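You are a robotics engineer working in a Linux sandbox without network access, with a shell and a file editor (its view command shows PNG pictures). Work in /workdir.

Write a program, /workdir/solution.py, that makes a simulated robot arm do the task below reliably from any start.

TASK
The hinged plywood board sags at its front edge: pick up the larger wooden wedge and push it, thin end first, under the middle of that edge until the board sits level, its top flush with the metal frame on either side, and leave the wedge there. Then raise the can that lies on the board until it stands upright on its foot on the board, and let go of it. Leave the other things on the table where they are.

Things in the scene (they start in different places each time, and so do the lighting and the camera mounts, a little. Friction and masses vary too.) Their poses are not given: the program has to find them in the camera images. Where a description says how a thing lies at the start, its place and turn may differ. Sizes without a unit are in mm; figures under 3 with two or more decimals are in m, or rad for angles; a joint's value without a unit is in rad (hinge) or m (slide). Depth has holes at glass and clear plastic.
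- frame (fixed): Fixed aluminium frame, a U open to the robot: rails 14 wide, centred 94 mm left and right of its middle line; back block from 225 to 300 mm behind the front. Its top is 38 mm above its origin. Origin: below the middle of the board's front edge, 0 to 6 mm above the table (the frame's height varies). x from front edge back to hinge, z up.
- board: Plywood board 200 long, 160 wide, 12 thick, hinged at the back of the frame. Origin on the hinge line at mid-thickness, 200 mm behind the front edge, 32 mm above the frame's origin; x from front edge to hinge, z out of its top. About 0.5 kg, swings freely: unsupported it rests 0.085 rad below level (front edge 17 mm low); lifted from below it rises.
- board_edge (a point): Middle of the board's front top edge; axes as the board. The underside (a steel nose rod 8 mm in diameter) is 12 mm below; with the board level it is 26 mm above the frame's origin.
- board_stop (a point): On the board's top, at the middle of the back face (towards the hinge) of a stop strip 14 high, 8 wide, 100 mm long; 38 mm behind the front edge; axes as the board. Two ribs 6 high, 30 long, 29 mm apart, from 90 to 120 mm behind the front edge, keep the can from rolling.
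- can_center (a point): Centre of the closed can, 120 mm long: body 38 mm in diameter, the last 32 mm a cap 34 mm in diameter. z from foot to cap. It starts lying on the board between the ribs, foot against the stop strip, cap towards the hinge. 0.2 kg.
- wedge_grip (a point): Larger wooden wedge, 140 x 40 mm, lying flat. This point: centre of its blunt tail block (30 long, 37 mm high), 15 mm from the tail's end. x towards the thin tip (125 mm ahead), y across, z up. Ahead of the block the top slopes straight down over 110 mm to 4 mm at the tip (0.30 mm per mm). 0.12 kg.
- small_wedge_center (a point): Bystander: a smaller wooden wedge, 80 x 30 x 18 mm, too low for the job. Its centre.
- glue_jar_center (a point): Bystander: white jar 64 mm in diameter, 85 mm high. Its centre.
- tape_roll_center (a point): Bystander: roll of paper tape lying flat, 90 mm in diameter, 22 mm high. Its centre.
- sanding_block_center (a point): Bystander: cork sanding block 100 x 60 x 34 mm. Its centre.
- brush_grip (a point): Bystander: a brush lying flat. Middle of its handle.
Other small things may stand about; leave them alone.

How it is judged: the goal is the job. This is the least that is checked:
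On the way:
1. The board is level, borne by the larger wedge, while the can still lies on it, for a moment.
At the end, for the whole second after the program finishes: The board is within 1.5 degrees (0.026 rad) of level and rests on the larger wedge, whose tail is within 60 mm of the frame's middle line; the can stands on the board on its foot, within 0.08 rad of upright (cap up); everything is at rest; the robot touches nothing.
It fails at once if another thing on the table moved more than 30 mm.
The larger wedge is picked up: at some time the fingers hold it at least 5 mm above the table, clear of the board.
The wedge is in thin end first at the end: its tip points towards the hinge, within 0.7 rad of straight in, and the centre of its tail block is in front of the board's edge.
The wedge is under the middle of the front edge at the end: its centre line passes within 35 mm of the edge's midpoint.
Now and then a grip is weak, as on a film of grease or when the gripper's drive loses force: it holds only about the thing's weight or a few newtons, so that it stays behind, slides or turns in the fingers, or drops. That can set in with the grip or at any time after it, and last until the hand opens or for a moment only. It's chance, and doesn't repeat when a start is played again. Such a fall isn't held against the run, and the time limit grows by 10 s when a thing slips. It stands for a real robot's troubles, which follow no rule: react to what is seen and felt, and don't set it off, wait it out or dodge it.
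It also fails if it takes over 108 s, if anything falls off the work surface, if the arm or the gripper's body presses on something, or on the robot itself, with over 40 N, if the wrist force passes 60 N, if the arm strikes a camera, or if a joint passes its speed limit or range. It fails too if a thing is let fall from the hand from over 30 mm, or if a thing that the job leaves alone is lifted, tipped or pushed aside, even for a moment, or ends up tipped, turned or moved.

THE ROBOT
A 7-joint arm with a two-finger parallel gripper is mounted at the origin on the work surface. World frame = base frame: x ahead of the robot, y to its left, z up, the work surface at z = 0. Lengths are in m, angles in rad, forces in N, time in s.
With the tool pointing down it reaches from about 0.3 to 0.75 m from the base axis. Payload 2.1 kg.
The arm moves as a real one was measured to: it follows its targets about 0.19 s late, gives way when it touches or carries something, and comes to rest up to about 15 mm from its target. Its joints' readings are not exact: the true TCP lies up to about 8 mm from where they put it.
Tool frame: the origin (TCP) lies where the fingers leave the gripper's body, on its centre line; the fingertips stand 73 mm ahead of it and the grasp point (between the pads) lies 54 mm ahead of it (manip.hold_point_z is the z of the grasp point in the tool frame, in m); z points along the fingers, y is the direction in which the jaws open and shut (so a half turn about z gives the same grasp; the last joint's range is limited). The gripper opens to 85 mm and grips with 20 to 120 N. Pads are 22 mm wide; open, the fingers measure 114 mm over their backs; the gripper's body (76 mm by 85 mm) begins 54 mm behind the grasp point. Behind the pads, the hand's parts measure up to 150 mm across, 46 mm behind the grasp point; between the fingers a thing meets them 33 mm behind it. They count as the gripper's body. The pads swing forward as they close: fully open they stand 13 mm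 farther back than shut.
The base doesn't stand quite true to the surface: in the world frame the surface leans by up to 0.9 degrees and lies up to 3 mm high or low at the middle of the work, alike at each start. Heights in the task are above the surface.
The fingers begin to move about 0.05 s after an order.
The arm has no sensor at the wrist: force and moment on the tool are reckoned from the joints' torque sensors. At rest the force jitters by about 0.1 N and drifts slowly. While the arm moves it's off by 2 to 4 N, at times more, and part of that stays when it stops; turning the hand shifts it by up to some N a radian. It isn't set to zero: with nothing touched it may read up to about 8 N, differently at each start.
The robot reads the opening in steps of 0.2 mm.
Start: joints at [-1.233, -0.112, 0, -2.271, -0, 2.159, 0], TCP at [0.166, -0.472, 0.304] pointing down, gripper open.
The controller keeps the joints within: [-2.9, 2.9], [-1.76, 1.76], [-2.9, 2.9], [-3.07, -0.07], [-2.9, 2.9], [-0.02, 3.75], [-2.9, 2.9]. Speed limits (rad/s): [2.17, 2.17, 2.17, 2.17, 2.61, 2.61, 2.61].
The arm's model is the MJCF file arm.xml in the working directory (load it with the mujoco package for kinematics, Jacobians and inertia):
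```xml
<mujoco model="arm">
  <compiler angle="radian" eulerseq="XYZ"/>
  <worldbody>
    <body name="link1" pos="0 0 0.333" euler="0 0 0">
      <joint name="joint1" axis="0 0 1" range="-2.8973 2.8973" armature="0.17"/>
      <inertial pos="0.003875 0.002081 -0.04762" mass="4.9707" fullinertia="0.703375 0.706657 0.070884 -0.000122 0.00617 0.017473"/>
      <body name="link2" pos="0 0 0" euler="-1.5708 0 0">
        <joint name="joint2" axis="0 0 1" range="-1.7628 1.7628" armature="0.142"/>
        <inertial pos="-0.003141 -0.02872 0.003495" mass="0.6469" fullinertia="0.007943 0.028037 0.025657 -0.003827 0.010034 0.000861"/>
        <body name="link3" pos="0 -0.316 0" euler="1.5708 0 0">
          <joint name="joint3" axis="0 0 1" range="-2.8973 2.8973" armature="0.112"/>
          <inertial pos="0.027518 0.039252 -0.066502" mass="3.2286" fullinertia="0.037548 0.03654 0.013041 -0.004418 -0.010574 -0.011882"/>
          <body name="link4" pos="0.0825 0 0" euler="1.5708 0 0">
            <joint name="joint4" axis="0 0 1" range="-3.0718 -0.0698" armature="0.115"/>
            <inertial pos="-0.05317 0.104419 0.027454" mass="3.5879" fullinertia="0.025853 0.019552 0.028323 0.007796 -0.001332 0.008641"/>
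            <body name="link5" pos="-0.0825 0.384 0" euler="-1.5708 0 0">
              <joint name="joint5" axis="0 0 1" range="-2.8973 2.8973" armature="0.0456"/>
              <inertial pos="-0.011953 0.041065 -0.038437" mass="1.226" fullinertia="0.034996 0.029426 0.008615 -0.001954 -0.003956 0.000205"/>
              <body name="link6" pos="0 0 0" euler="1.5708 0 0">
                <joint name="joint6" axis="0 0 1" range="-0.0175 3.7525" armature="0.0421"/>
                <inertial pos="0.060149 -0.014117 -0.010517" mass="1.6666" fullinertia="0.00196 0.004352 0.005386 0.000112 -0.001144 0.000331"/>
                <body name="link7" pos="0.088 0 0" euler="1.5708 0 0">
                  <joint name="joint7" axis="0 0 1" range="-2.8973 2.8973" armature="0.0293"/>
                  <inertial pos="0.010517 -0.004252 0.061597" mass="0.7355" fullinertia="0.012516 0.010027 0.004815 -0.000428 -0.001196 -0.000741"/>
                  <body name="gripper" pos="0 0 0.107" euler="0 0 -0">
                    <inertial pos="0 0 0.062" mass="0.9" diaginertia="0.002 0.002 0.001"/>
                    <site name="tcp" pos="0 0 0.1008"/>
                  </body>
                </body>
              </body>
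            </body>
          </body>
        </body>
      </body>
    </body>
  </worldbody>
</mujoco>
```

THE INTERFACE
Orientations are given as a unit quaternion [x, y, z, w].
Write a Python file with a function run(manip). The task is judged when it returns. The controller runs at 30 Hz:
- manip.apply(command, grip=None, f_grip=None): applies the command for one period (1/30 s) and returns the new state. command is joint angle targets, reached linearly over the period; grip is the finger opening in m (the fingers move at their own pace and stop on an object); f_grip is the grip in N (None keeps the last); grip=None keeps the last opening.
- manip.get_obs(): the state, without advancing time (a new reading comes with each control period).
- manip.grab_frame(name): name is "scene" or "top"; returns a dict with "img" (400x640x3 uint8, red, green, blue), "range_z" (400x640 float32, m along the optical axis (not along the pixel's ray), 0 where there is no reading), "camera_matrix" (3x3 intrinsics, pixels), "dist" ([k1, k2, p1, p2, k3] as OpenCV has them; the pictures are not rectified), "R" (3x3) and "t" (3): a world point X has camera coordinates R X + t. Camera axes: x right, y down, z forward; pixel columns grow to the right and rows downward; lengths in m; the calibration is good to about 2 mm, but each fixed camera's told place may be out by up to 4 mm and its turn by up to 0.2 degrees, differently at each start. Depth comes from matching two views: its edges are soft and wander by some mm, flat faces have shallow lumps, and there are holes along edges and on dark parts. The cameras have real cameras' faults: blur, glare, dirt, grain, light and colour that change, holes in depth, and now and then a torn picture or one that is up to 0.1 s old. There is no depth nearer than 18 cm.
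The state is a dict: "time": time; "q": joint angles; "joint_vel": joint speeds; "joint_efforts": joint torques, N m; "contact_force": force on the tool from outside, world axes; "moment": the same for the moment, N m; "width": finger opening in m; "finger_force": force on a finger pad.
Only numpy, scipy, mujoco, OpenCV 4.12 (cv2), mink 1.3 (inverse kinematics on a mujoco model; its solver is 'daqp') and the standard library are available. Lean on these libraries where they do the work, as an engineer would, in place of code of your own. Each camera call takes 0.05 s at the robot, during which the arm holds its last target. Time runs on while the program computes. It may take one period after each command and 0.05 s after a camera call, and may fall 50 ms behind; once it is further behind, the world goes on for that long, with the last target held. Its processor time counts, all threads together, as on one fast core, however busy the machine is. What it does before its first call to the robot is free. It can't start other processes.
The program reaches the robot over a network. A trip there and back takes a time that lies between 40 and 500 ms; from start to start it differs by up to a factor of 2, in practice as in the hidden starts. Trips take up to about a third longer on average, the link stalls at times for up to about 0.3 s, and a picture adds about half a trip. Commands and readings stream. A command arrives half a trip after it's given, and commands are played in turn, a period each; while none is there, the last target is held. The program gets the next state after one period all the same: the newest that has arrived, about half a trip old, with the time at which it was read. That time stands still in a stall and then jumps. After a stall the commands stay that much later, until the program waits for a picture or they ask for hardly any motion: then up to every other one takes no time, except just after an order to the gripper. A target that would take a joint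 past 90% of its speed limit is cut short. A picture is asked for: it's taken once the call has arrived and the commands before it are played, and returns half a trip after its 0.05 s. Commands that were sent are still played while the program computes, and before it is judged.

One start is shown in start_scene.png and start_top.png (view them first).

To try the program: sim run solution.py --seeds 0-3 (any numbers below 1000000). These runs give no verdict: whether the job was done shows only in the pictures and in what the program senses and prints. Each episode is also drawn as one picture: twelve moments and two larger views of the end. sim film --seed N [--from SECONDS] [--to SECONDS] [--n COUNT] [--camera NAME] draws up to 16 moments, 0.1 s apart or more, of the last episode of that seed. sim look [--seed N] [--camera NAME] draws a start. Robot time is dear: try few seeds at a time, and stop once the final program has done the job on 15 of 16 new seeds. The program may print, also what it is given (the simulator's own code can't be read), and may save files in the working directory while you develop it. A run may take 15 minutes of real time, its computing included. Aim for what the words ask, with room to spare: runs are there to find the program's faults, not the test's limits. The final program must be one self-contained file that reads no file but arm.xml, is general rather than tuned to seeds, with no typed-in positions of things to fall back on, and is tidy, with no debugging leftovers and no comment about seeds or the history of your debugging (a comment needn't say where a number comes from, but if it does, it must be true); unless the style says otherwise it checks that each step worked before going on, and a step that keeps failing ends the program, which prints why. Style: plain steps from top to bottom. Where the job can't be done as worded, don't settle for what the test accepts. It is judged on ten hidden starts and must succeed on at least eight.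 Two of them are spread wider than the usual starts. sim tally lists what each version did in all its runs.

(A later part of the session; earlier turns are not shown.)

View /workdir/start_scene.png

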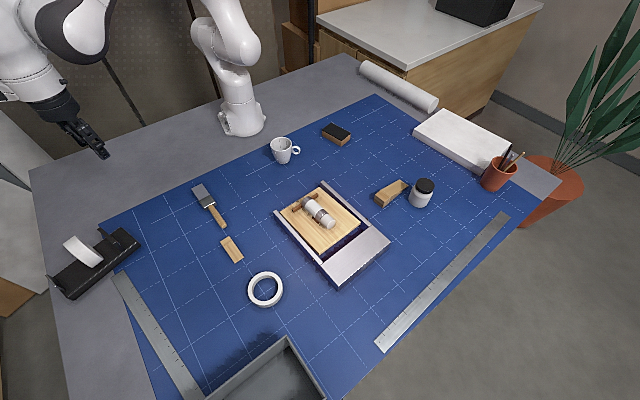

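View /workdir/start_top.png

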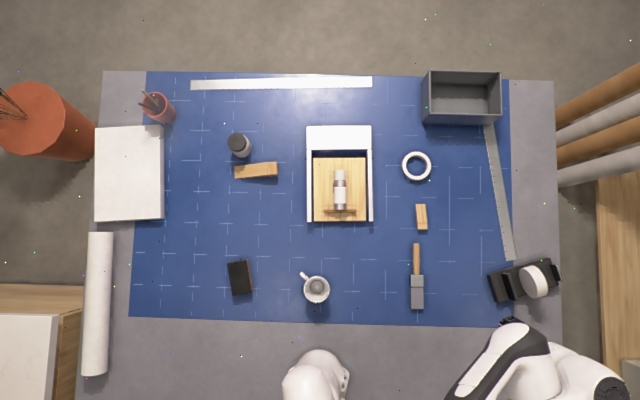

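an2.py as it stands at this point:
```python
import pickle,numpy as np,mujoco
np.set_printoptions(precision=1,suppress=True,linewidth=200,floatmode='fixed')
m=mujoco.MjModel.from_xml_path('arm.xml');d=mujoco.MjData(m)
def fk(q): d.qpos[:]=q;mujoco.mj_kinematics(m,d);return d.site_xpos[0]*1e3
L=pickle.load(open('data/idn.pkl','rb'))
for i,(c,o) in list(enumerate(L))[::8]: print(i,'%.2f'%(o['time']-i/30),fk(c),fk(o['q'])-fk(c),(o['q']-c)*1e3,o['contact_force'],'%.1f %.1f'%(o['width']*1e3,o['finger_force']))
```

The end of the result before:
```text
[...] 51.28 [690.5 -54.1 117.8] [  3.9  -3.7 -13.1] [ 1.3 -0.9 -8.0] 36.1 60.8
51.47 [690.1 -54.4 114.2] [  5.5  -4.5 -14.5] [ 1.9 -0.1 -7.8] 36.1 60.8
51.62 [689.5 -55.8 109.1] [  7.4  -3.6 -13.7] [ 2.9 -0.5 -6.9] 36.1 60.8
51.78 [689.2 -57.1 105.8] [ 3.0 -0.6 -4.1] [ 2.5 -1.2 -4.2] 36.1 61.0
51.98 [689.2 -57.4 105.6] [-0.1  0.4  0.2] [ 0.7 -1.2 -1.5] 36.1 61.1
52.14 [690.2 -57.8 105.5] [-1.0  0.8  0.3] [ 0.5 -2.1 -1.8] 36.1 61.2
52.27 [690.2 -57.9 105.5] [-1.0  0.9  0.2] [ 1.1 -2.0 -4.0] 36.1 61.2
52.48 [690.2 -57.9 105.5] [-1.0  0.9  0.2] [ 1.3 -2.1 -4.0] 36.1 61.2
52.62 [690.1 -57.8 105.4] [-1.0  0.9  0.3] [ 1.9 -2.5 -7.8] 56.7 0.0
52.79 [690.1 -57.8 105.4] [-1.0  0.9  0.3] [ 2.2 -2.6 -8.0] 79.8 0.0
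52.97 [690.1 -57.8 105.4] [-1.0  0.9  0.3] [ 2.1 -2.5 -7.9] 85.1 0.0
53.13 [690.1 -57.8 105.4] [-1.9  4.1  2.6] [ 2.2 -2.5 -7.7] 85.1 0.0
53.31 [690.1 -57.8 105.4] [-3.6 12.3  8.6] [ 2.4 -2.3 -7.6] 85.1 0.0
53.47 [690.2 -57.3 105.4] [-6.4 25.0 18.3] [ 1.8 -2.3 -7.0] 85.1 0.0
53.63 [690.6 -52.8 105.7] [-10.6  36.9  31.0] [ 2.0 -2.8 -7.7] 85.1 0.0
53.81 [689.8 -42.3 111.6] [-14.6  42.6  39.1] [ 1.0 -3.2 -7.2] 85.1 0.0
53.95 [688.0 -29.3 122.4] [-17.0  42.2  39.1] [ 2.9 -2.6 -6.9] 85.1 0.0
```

```bash
cd /workdir; cat > id2.py <<'E'
import pickle,numpy as np,mujoco
from scipy.optimize import least_squares
np.set_printoptions(precision=2,suppress=True,linewidth=200)
m=mujoco.MjModel.from_xml_path('arm.xml');d=mujoco.MjData(m)
def load(fn):
    L=pickle.load(open(fn,'rb'))
    if isinstance(L,tuple): L=[(c,o) for c,g,o in L[0]]
    return L
def prep(L,a,b):
    C=np.array([c for c,o in L[a:b]]);t=np.array([o['time'] for c,o in L[a:b]]);q=np.array([o['q'] for c,o in L[a:b]]);v=np.array([o['joint_vel'] for c,o in L[a:b]]);ef=np.array([o['joint_efforts'] for c,o in L[a:b]])
    J=[];G=[];M=[]
    for qq in q:
        d.qpos[:]=qq;mujoco.mj_forward(m,d);jp=np.zeros((3,7));jr=np.zeros((3,7));mujoco.mj_jac(m,d,jp,jr,d.xpos[8],8);J.append(np.vstack([jp,jr]));G.append(d.qfrc_bias.copy())
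    return C,t,q,v,ef-np.array(G),np.array(J)
C,t,q,v,ef,J=prep(load('data/idn.pkl'),0,1170)
tc=(np.arange(len(C))+1)/30
def tau(x):
    c=np.stack([np.interp(t-x[0],tc,k) for k in C.T],1);e=c-q
    kx=np.repeat(x[1:3],3);dx=np.repeat(x[3:5],3)
    return np.einsum('nij,ni->nj',J,kx*np.einsum('nij,nj->ni',J,e)-dx*np.einsum('nij,nj->ni',J,v))+x[5:12]*e-x[12:19]*v-ef
mv=abs(v)>.012
def res(x): return np.r_[(tau(x)-x[19:26]*np.sign(v)-x[26:33])[mv],(x[1:19]/x0[1:19]-1)*1.]
x0=np.r_[.1,400,15,37,2,40,30,50,25,35,25,10,4,6,5,5,3,2,1,np.ones(7),np.zeros(7)]
for kx in(400,750):
  x0[1]=kx
  r=least_squares(lambda y:res(np.r_[y[0],x0[1:19],y[1:]]),np.r_[.1,x0[19:]],loss='soft_l1',f_scale=.2);print(kx,r.cost,r.x,r.fun.std())
r=least_squares(res,x0,loss='soft_l1',f_scale=.2,x_scale=np.maximum(x0,1));x=r.x;print(r.cost,r.fun.std(),x[:5],x[5:12],x[12:19],x[19:26],x[26:],sep='\n')
T=tau(x)-x[26:]
for i in list(range(0,130,10))+list(range(780,900,20))+list(range(1080,1170,15)): print(i,T[i],v[i])
E
python id2.py
```

```text
400 57.075434167538916 [ 0.2  -0.26  0.06 -0.42  0.06  0.03  0.05  0.1   1.3   0.16  0.98  0.25 -0.04  0.13 -0.16] 0.43877423097095747
750 81.34993068635158 [ 0.23  0.03  0.55  0.12  0.82 -0.02 -0.32  0.12  1.14 -0.    1.15  0.11  0.02  0.06 -0.03] 0.5634330765378911
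44.82228014939115
0.36327270963347463
[  0.18 405.68  22.6   41.19   3.02]
[49.88 17.93 50.53 17.84 34.38 20.13  8.32]
[7.26 5.71 5.5  4.69 3.08 1.85 1.13]
[-0.42 -0.34 -0.16 -0.24  0.1   0.01  0.08]
[ 1.18  0.27  1.15  0.3  -0.03  0.13 -0.18]
0 [-1.86 -0.06 -1.87  0.   -0.03  0.06  0.23] [-0. -0.  0.  0.  0.  0.  0.]
10 [-1.94 -0.06 -1.92  0.04 -0.02  0.09  0.25] [ 0.  0.  0. -0. -0. -0.  0.]
20 [-0.62  0.16 -0.75  0.15 -0.04  0.13  0.02] [ 0.15  0.    0.01 -0.01  0.    0.    0.  ]
30 [-0.75  0.61 -0.78 -0.66  0.06 -0.21  0.13] [ 0.58 -0.03  0.04 -0.11  0.    0.01  0.03]
40 [-0.05  0.36  0.15 -0.12  0.07 -0.02  0.  ] [ 0.89 -0.15  0.06 -0.26 -0.    0.1   0.11]
50 [ 0.01  0.43  0.37 -0.11  0.12 -0.01 -0.  ] [ 0.97 -0.2   0.05 -0.32  0.01  0.12  0.1 ]
60 [-0.35 -0.1   0.07  0.53  0.12  0.18  0.06] [ 0.79 -0.19  0.03 -0.29  0.02  0.1   0.06]
70 [-0.09  0.24  0.19  0.04  0.19 -0.    0.08] [ 0.42 -0.12  0.   -0.17  0.    0.06  0.01]
80 [-0.05  0.42 -0.04 -0.1   0.16 -0.06  0.07] [ 0.06 -0.04  0.   -0.04  0.    0.02  0.  ]
90 [ 0.12  0.58  0.04 -0.42  0.17 -0.19  0.06] [-0. -0. -0. -0. -0.  0.  0.]
100 [ 0.12  0.57  0.02 -0.37  0.17 -0.16  0.07] [ 0. -0.  0. -0.  0.  0. -0.]
110 [ 0.16  0.54  0.07 -0.38  0.17 -0.17  0.06] [ 0.  0.  0.  0. -0. -0.  0.]
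120 [ 0.18  0.59  0.1  -0.39  0.15 -0.18  0.05] [ 0. -0.  0. -0.  0. -0. -0.]
780 [-0.18 -0.13 -0.05  0.82 -0.29  0.08 -0.08] [ 0. -0.  0.  0.  0. -0. -0.]
800 [-0.29 -0.28 -0.23  0.74 -0.26  0.02 -0.06] [-0.    0.    0.   -0.01 -0.    0.02  0.  ]
820 [-0.6   0.03 -0.58  0.27 -0.18 -0.09  0.02] [ 0.    0.03 -0.    0.   -0.    0.03  0.  ]
840 [ 0.12 -0.38  0.12  0.51 -0.39  0.02 -0.12] [ 0.    0.04 -0.   -0.   -0.    0.04  0.  ]
860 [-0.4  -0.46 -0.49  0.82 -0.25  0.08 -0.05] [-0.    0.04 -0.   -0.   -0.01  0.04 -0.  ]
880 [ 0.13 -0.37  0.03  0.71 -0.37 -0.04 -0.12] [-0.    0.    0.   -0.   -0.01  0.    0.  ]
1080 [ 0.1  -0.75  0.19  0.02 -0.29  0.04 -0.04] [-0.  0.  0.  0. -0. -0.  0.]
1095 [ 0.04 -0.31  0.15 -0.23 -0.27 -0.01 -0.01] [-0.    0.   -0.    0.01 -0.    0.    0.  ]
1110 [-0.5  -0.07 -0.42 -0.19 -0.13 -0.01  0.07] [-0.   -0.02  0.    0.    0.   -0.01  0.  ]
1125 [-0.39  0.32 -0.25  0.06 -0.2  -0.03  0.01] [ 0.   -0.03 -0.    0.    0.   -0.03 -0.  ]
1140 [ 0.12  0.44  0.28 -0.07 -0.29 -0.09 -0.05] [ 0.   -0.03  0.    0.   -0.   -0.03 -0.  ]
1155 [-0.6   0.58 -0.45  0.24 -0.16 -0.02 -0.  ] [-0.   -0.01  0.    0.   -0.   -0.01  0.  ]
```

```bash
cd /workdir; cat >> id2.py <<'E'
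print('-----')
ef0=ef.copy()
free=np.ones(len(t),bool);free[865:1075]=False
def inert(q,v,t):
    from scipy.ndimage import gaussian_filter1d as g
    a=np.gradient(g(v,2,axis=0),axis=0)*30;out=[]
    for qq,vv,aa in zip(q,v,a):
        d.qpos[:]=qq;d.qvel[:]=0;mujoco.mj_forward(m,d);G=d.qfrc_bias.copy();d.qvel[:]=vv;mujoco.mj_forward(m,d);r=np.zeros(7);mujoco.mj_mulM(m,d,r,aa);out.append(r+d.qfrc_bias-G)
    d.qvel[:]=0
    return np.array(out)
ef=inert(q,v,t);mv=mv&free[:,None]
for kx in(400,750):
  x0[1]=kx
  r=least_squares(lambda y:res(np.r_[y[0],x0[1:19],y[1:]]),np.r_[.1,x0[19:]],loss='soft_l1',f_scale=.2);print(kx,r.cost,r.x,r.fun.std())
x0[1]=400
r=least_squares(res,x0,loss='soft_l1',f_scale=.2,x_scale=np.maximum(x0,1));x=r.x;print(r.cost,r.fun.std(),x[:5],x[5:12],x[12:19],x[19:26],x[26:],sep='\n')
xx=x0.copy();xx[0]=x[0];T=tau(xx)
for i in list(range(0,260,10))+list(range(780,870,20))+list(range(1080,1170,15)): print(i,T[i],v[i])
for fn in('data/r16068377.pkl','data/r16073342.pkl'):
  C,t,q,v,ef0,J=prep(load(fn),0,330);t=t-t[5]+.1;tc=(np.arange(len(C))+1)/30;ef=inert(q,v,t);mv=abs(v)>.012
  r=least_squares(lambda y:res(np.r_[y[0],x0[1:19],y[1:]]),np.r_[.1,x0[19:]],loss='soft_l1',f_scale=.2);print(r.cost,r.x,r.fun.std())
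E
python id2.py | sed -n '/-----/,$p'
```

```text
-----
400 22.776518228123635 [ 0.2   0.63  1.28  0.33  1.02  1.21  0.64  0.44  0.07 -0.64  0.    0.02  0.08 -0.04  0.02] 0.24132544321078117
750 57.157299385749056 [ 0.24  0.89  1.79  0.83  1.79  1.15  0.3   0.47  0.04 -0.75  0.29 -0.12  0.14 -0.12  0.16] 0.45120603099984596
8.068559312898469
0.12256432060892666
[  0.16 299.11  13.4   32.9    2.19]
[35.36 22.11 63.14 18.26 31.14 17.02  8.43]
[5.99 6.3  8.32 4.6  3.11 1.83 1.11]
[0.48 0.82 0.54 0.71 1.1  0.45 0.39]
[-0.02 -0.48  0.21  0.03  0.09 -0.02  0.02]
0 [ 0.    0.09 -0.01 -0.16 -0.01 -0.06 -0.  ] [-0. -0.  0.  0.  0.  0.  0.]
10 [ 0.03  0.04 -0.   -0.12  0.01 -0.03 -0.01] [ 0.  0.  0. -0. -0. -0.  0.]
20 [ 2.06 -0.22  1.49 -1.08  0.15 -0.09 -0.13] [ 0.15  0.    0.01 -0.01  0.    0.    0.  ]
30 [ 4.14 -1.96  2.75 -1.37  0.64  0.57  0.16] [ 0.58 -0.03  0.04 -0.11  0.    0.01  0.03]
40 [ 5.53 -2.17  3.58 -1.7   0.98  0.55  0.07] [ 0.89 -0.15  0.06 -0.26 -0.    0.1   0.11]
50 [ 5.39 -2.17  3.35 -1.86  1.23  0.54  0.07] [ 0.97 -0.2   0.05 -0.32  0.01  0.12  0.1 ]
60 [ 4.12 -2.12  2.52 -1.69  1.2   0.54  0.16] [ 0.79 -0.19  0.03 -0.29  0.02  0.1   0.06]
70 [ 2.01 -1.92  1.26 -1.26  1.24  0.56  0.32] [ 0.42 -0.12  0.   -0.17  0.    0.06  0.01]
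80 [ 0.88 -1.74  0.52 -0.99  1.2   0.56  0.29] [ 0.06 -0.04  0.   -0.04  0.    0.02  0.  ]
90 [ 0.5  -1.65  0.2  -0.92  1.19  0.56  0.23] [-0. -0. -0. -0. -0.  0.  0.]
100 [ 0.46 -1.62  0.16 -0.92  1.18  0.56  0.24] [ 0. -0.  0. -0.  0.  0. -0.]
110 [ 0.46 -1.64  0.16 -0.92  1.19  0.57  0.23] [ 0.  0.  0.  0. -0. -0.  0.]
120 [ 0.46 -1.62  0.18 -0.93  1.18  0.56  0.23] [ 0. -0.  0. -0.  0. -0. -0.]
130 [ 0.46 -1.55  0.16 -0.78  1.17  0.57  0.23] [ 0. -0.  0.  0.  0.  0.  0.]
140 [ 0.09  0.35 -0.16  2.12  0.91  0.73  0.2 ] [ 0.    0.02 -0.    0.08  0.    0.01  0.  ]
150 [-0.84  1.58 -0.73  2.83  0.2   0.21  0.1 ] [-0.    0.5  -0.03  0.56  0.    0.   -0.  ]
160 [-0.94  1.68 -0.64  2.14 -0.61 -0.48 -0.18] [-0.03  0.59 -0.02  0.59  0.   -0.    0.  ]
170 [-0.83  0.58 -0.52  1.2  -0.86 -0.67 -0.27] [-0.01  0.23 -0.01  0.22 -0.   -0.03  0.  ]
180 [-0.68  0.13 -0.39  0.95 -0.86 -0.7  -0.25] [ 0.   -0.   -0.    0.01 -0.   -0.01 -0.  ]
190 [-0.66  0.04 -0.36  0.93 -0.87 -0.69 -0.25] [ 0. -0. -0.  0. -0. -0. -0.]
200 [-0.64 -0.06 -0.35  1.   -0.87 -0.68 -0.25] [-0.  0. -0. -0. -0.  0. -0.]
210 [-0.64 -0.01 -0.35  0.96 -0.87 -0.67 -0.25] [-0.  0.  0.  0. -0. -0. -0.]
220 [-0.58  0.04 -0.3   0.94 -0.88 -0.69 -0.25] [-0. -0.  0.  0.  0.  0.  0.]
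230 [ 1.67  0.45  1.74  1.24 -0.95 -0.68  0.54] [ 0.05  0.05  0.1   0.08  0.   -0.03  0.07]
240 [ 2.31  0.72  2.39  1.47 -1.16 -0.67  0.64] [ 0.22  0.16  0.22  0.22 -0.08 -0.06  0.46]
250 [ 1.81  0.66  1.85  1.35 -1.12 -0.66  0.56] [ 0.18  0.16  0.18  0.2  -0.07 -0.06  0.38]
780 [-0.4  -0.78  0.26 -1.13 -0.54  0.51 -0.11] [ 0. -0.  0.  0.  0. -0. -0.]
800 [-0.3   0.32  0.09 -1.19 -0.68  0.58 -0.09] [-0.    0.    0.   -0.01 -0.    0.02  0.  ]
820 [-0.2   0.84 -0.17 -1.14 -0.88  0.62 -0.04] [ 0.    0.03 -0.    0.   -0.    0.03  0.  ]
840 [-0.11  0.85 -0.45 -0.85 -1.09  0.61 -0.  ] [ 0.    0.04 -0.   -0.   -0.    0.04  0.  ]
860 [ 0.09  0.86 -0.53 -0.58 -1.2   0.62  0.05] [-0.    0.04 -0.   -0.   -0.01  0.04 -0.  ]
1080 [-0.49  0.14 -0.38  0.61 -0.8   0.02  0.08] [-0.  0.  0.  0. -0. -0.  0.]
1095 [-0.54 -1.11 -0.2   0.62 -0.66 -0.35  0.05] [-0.    0.   -0.    0.01 -0.    0.    0.  ]
1110 [-0.59 -1.73 -0.08  0.57 -0.54 -0.7   0.02] [-0.   -0.02  0.    0.    0.   -0.01  0.  ]
1125 [-0.65 -1.75  0.09  0.37 -0.38 -0.69 -0.  ] [ 0.   -0.03 -0.    0.    0.   -0.03 -0.  ]
1140 [-0.7  -1.74  0.22  0.18 -0.24 -0.7  -0.03] [ 0.   -0.03  0.    0.   -0.   -0.03 -0.  ]
1155 [-0.68 -1.6   0.33 -0.09 -0.19 -0.68 -0.05] [-0.   -0.01  0.    0.   -0.   -0.01  0.  ]
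9.61118954413285 [ 0.21  0.8   1.33  2.5   0.69  0.15  0.6   0.48 -0.31 -1.05 -2.15  0.33  1.1   0.3   0.07] 0.19163927285291238
16.61911403738966 [ 0.16  0.94  1.75  0.12  0.93  0.03  0.62  0.45 -0.8  -1.08  0.31  0.36  1.29  0.2   0.03] 0.2841846690370108
```

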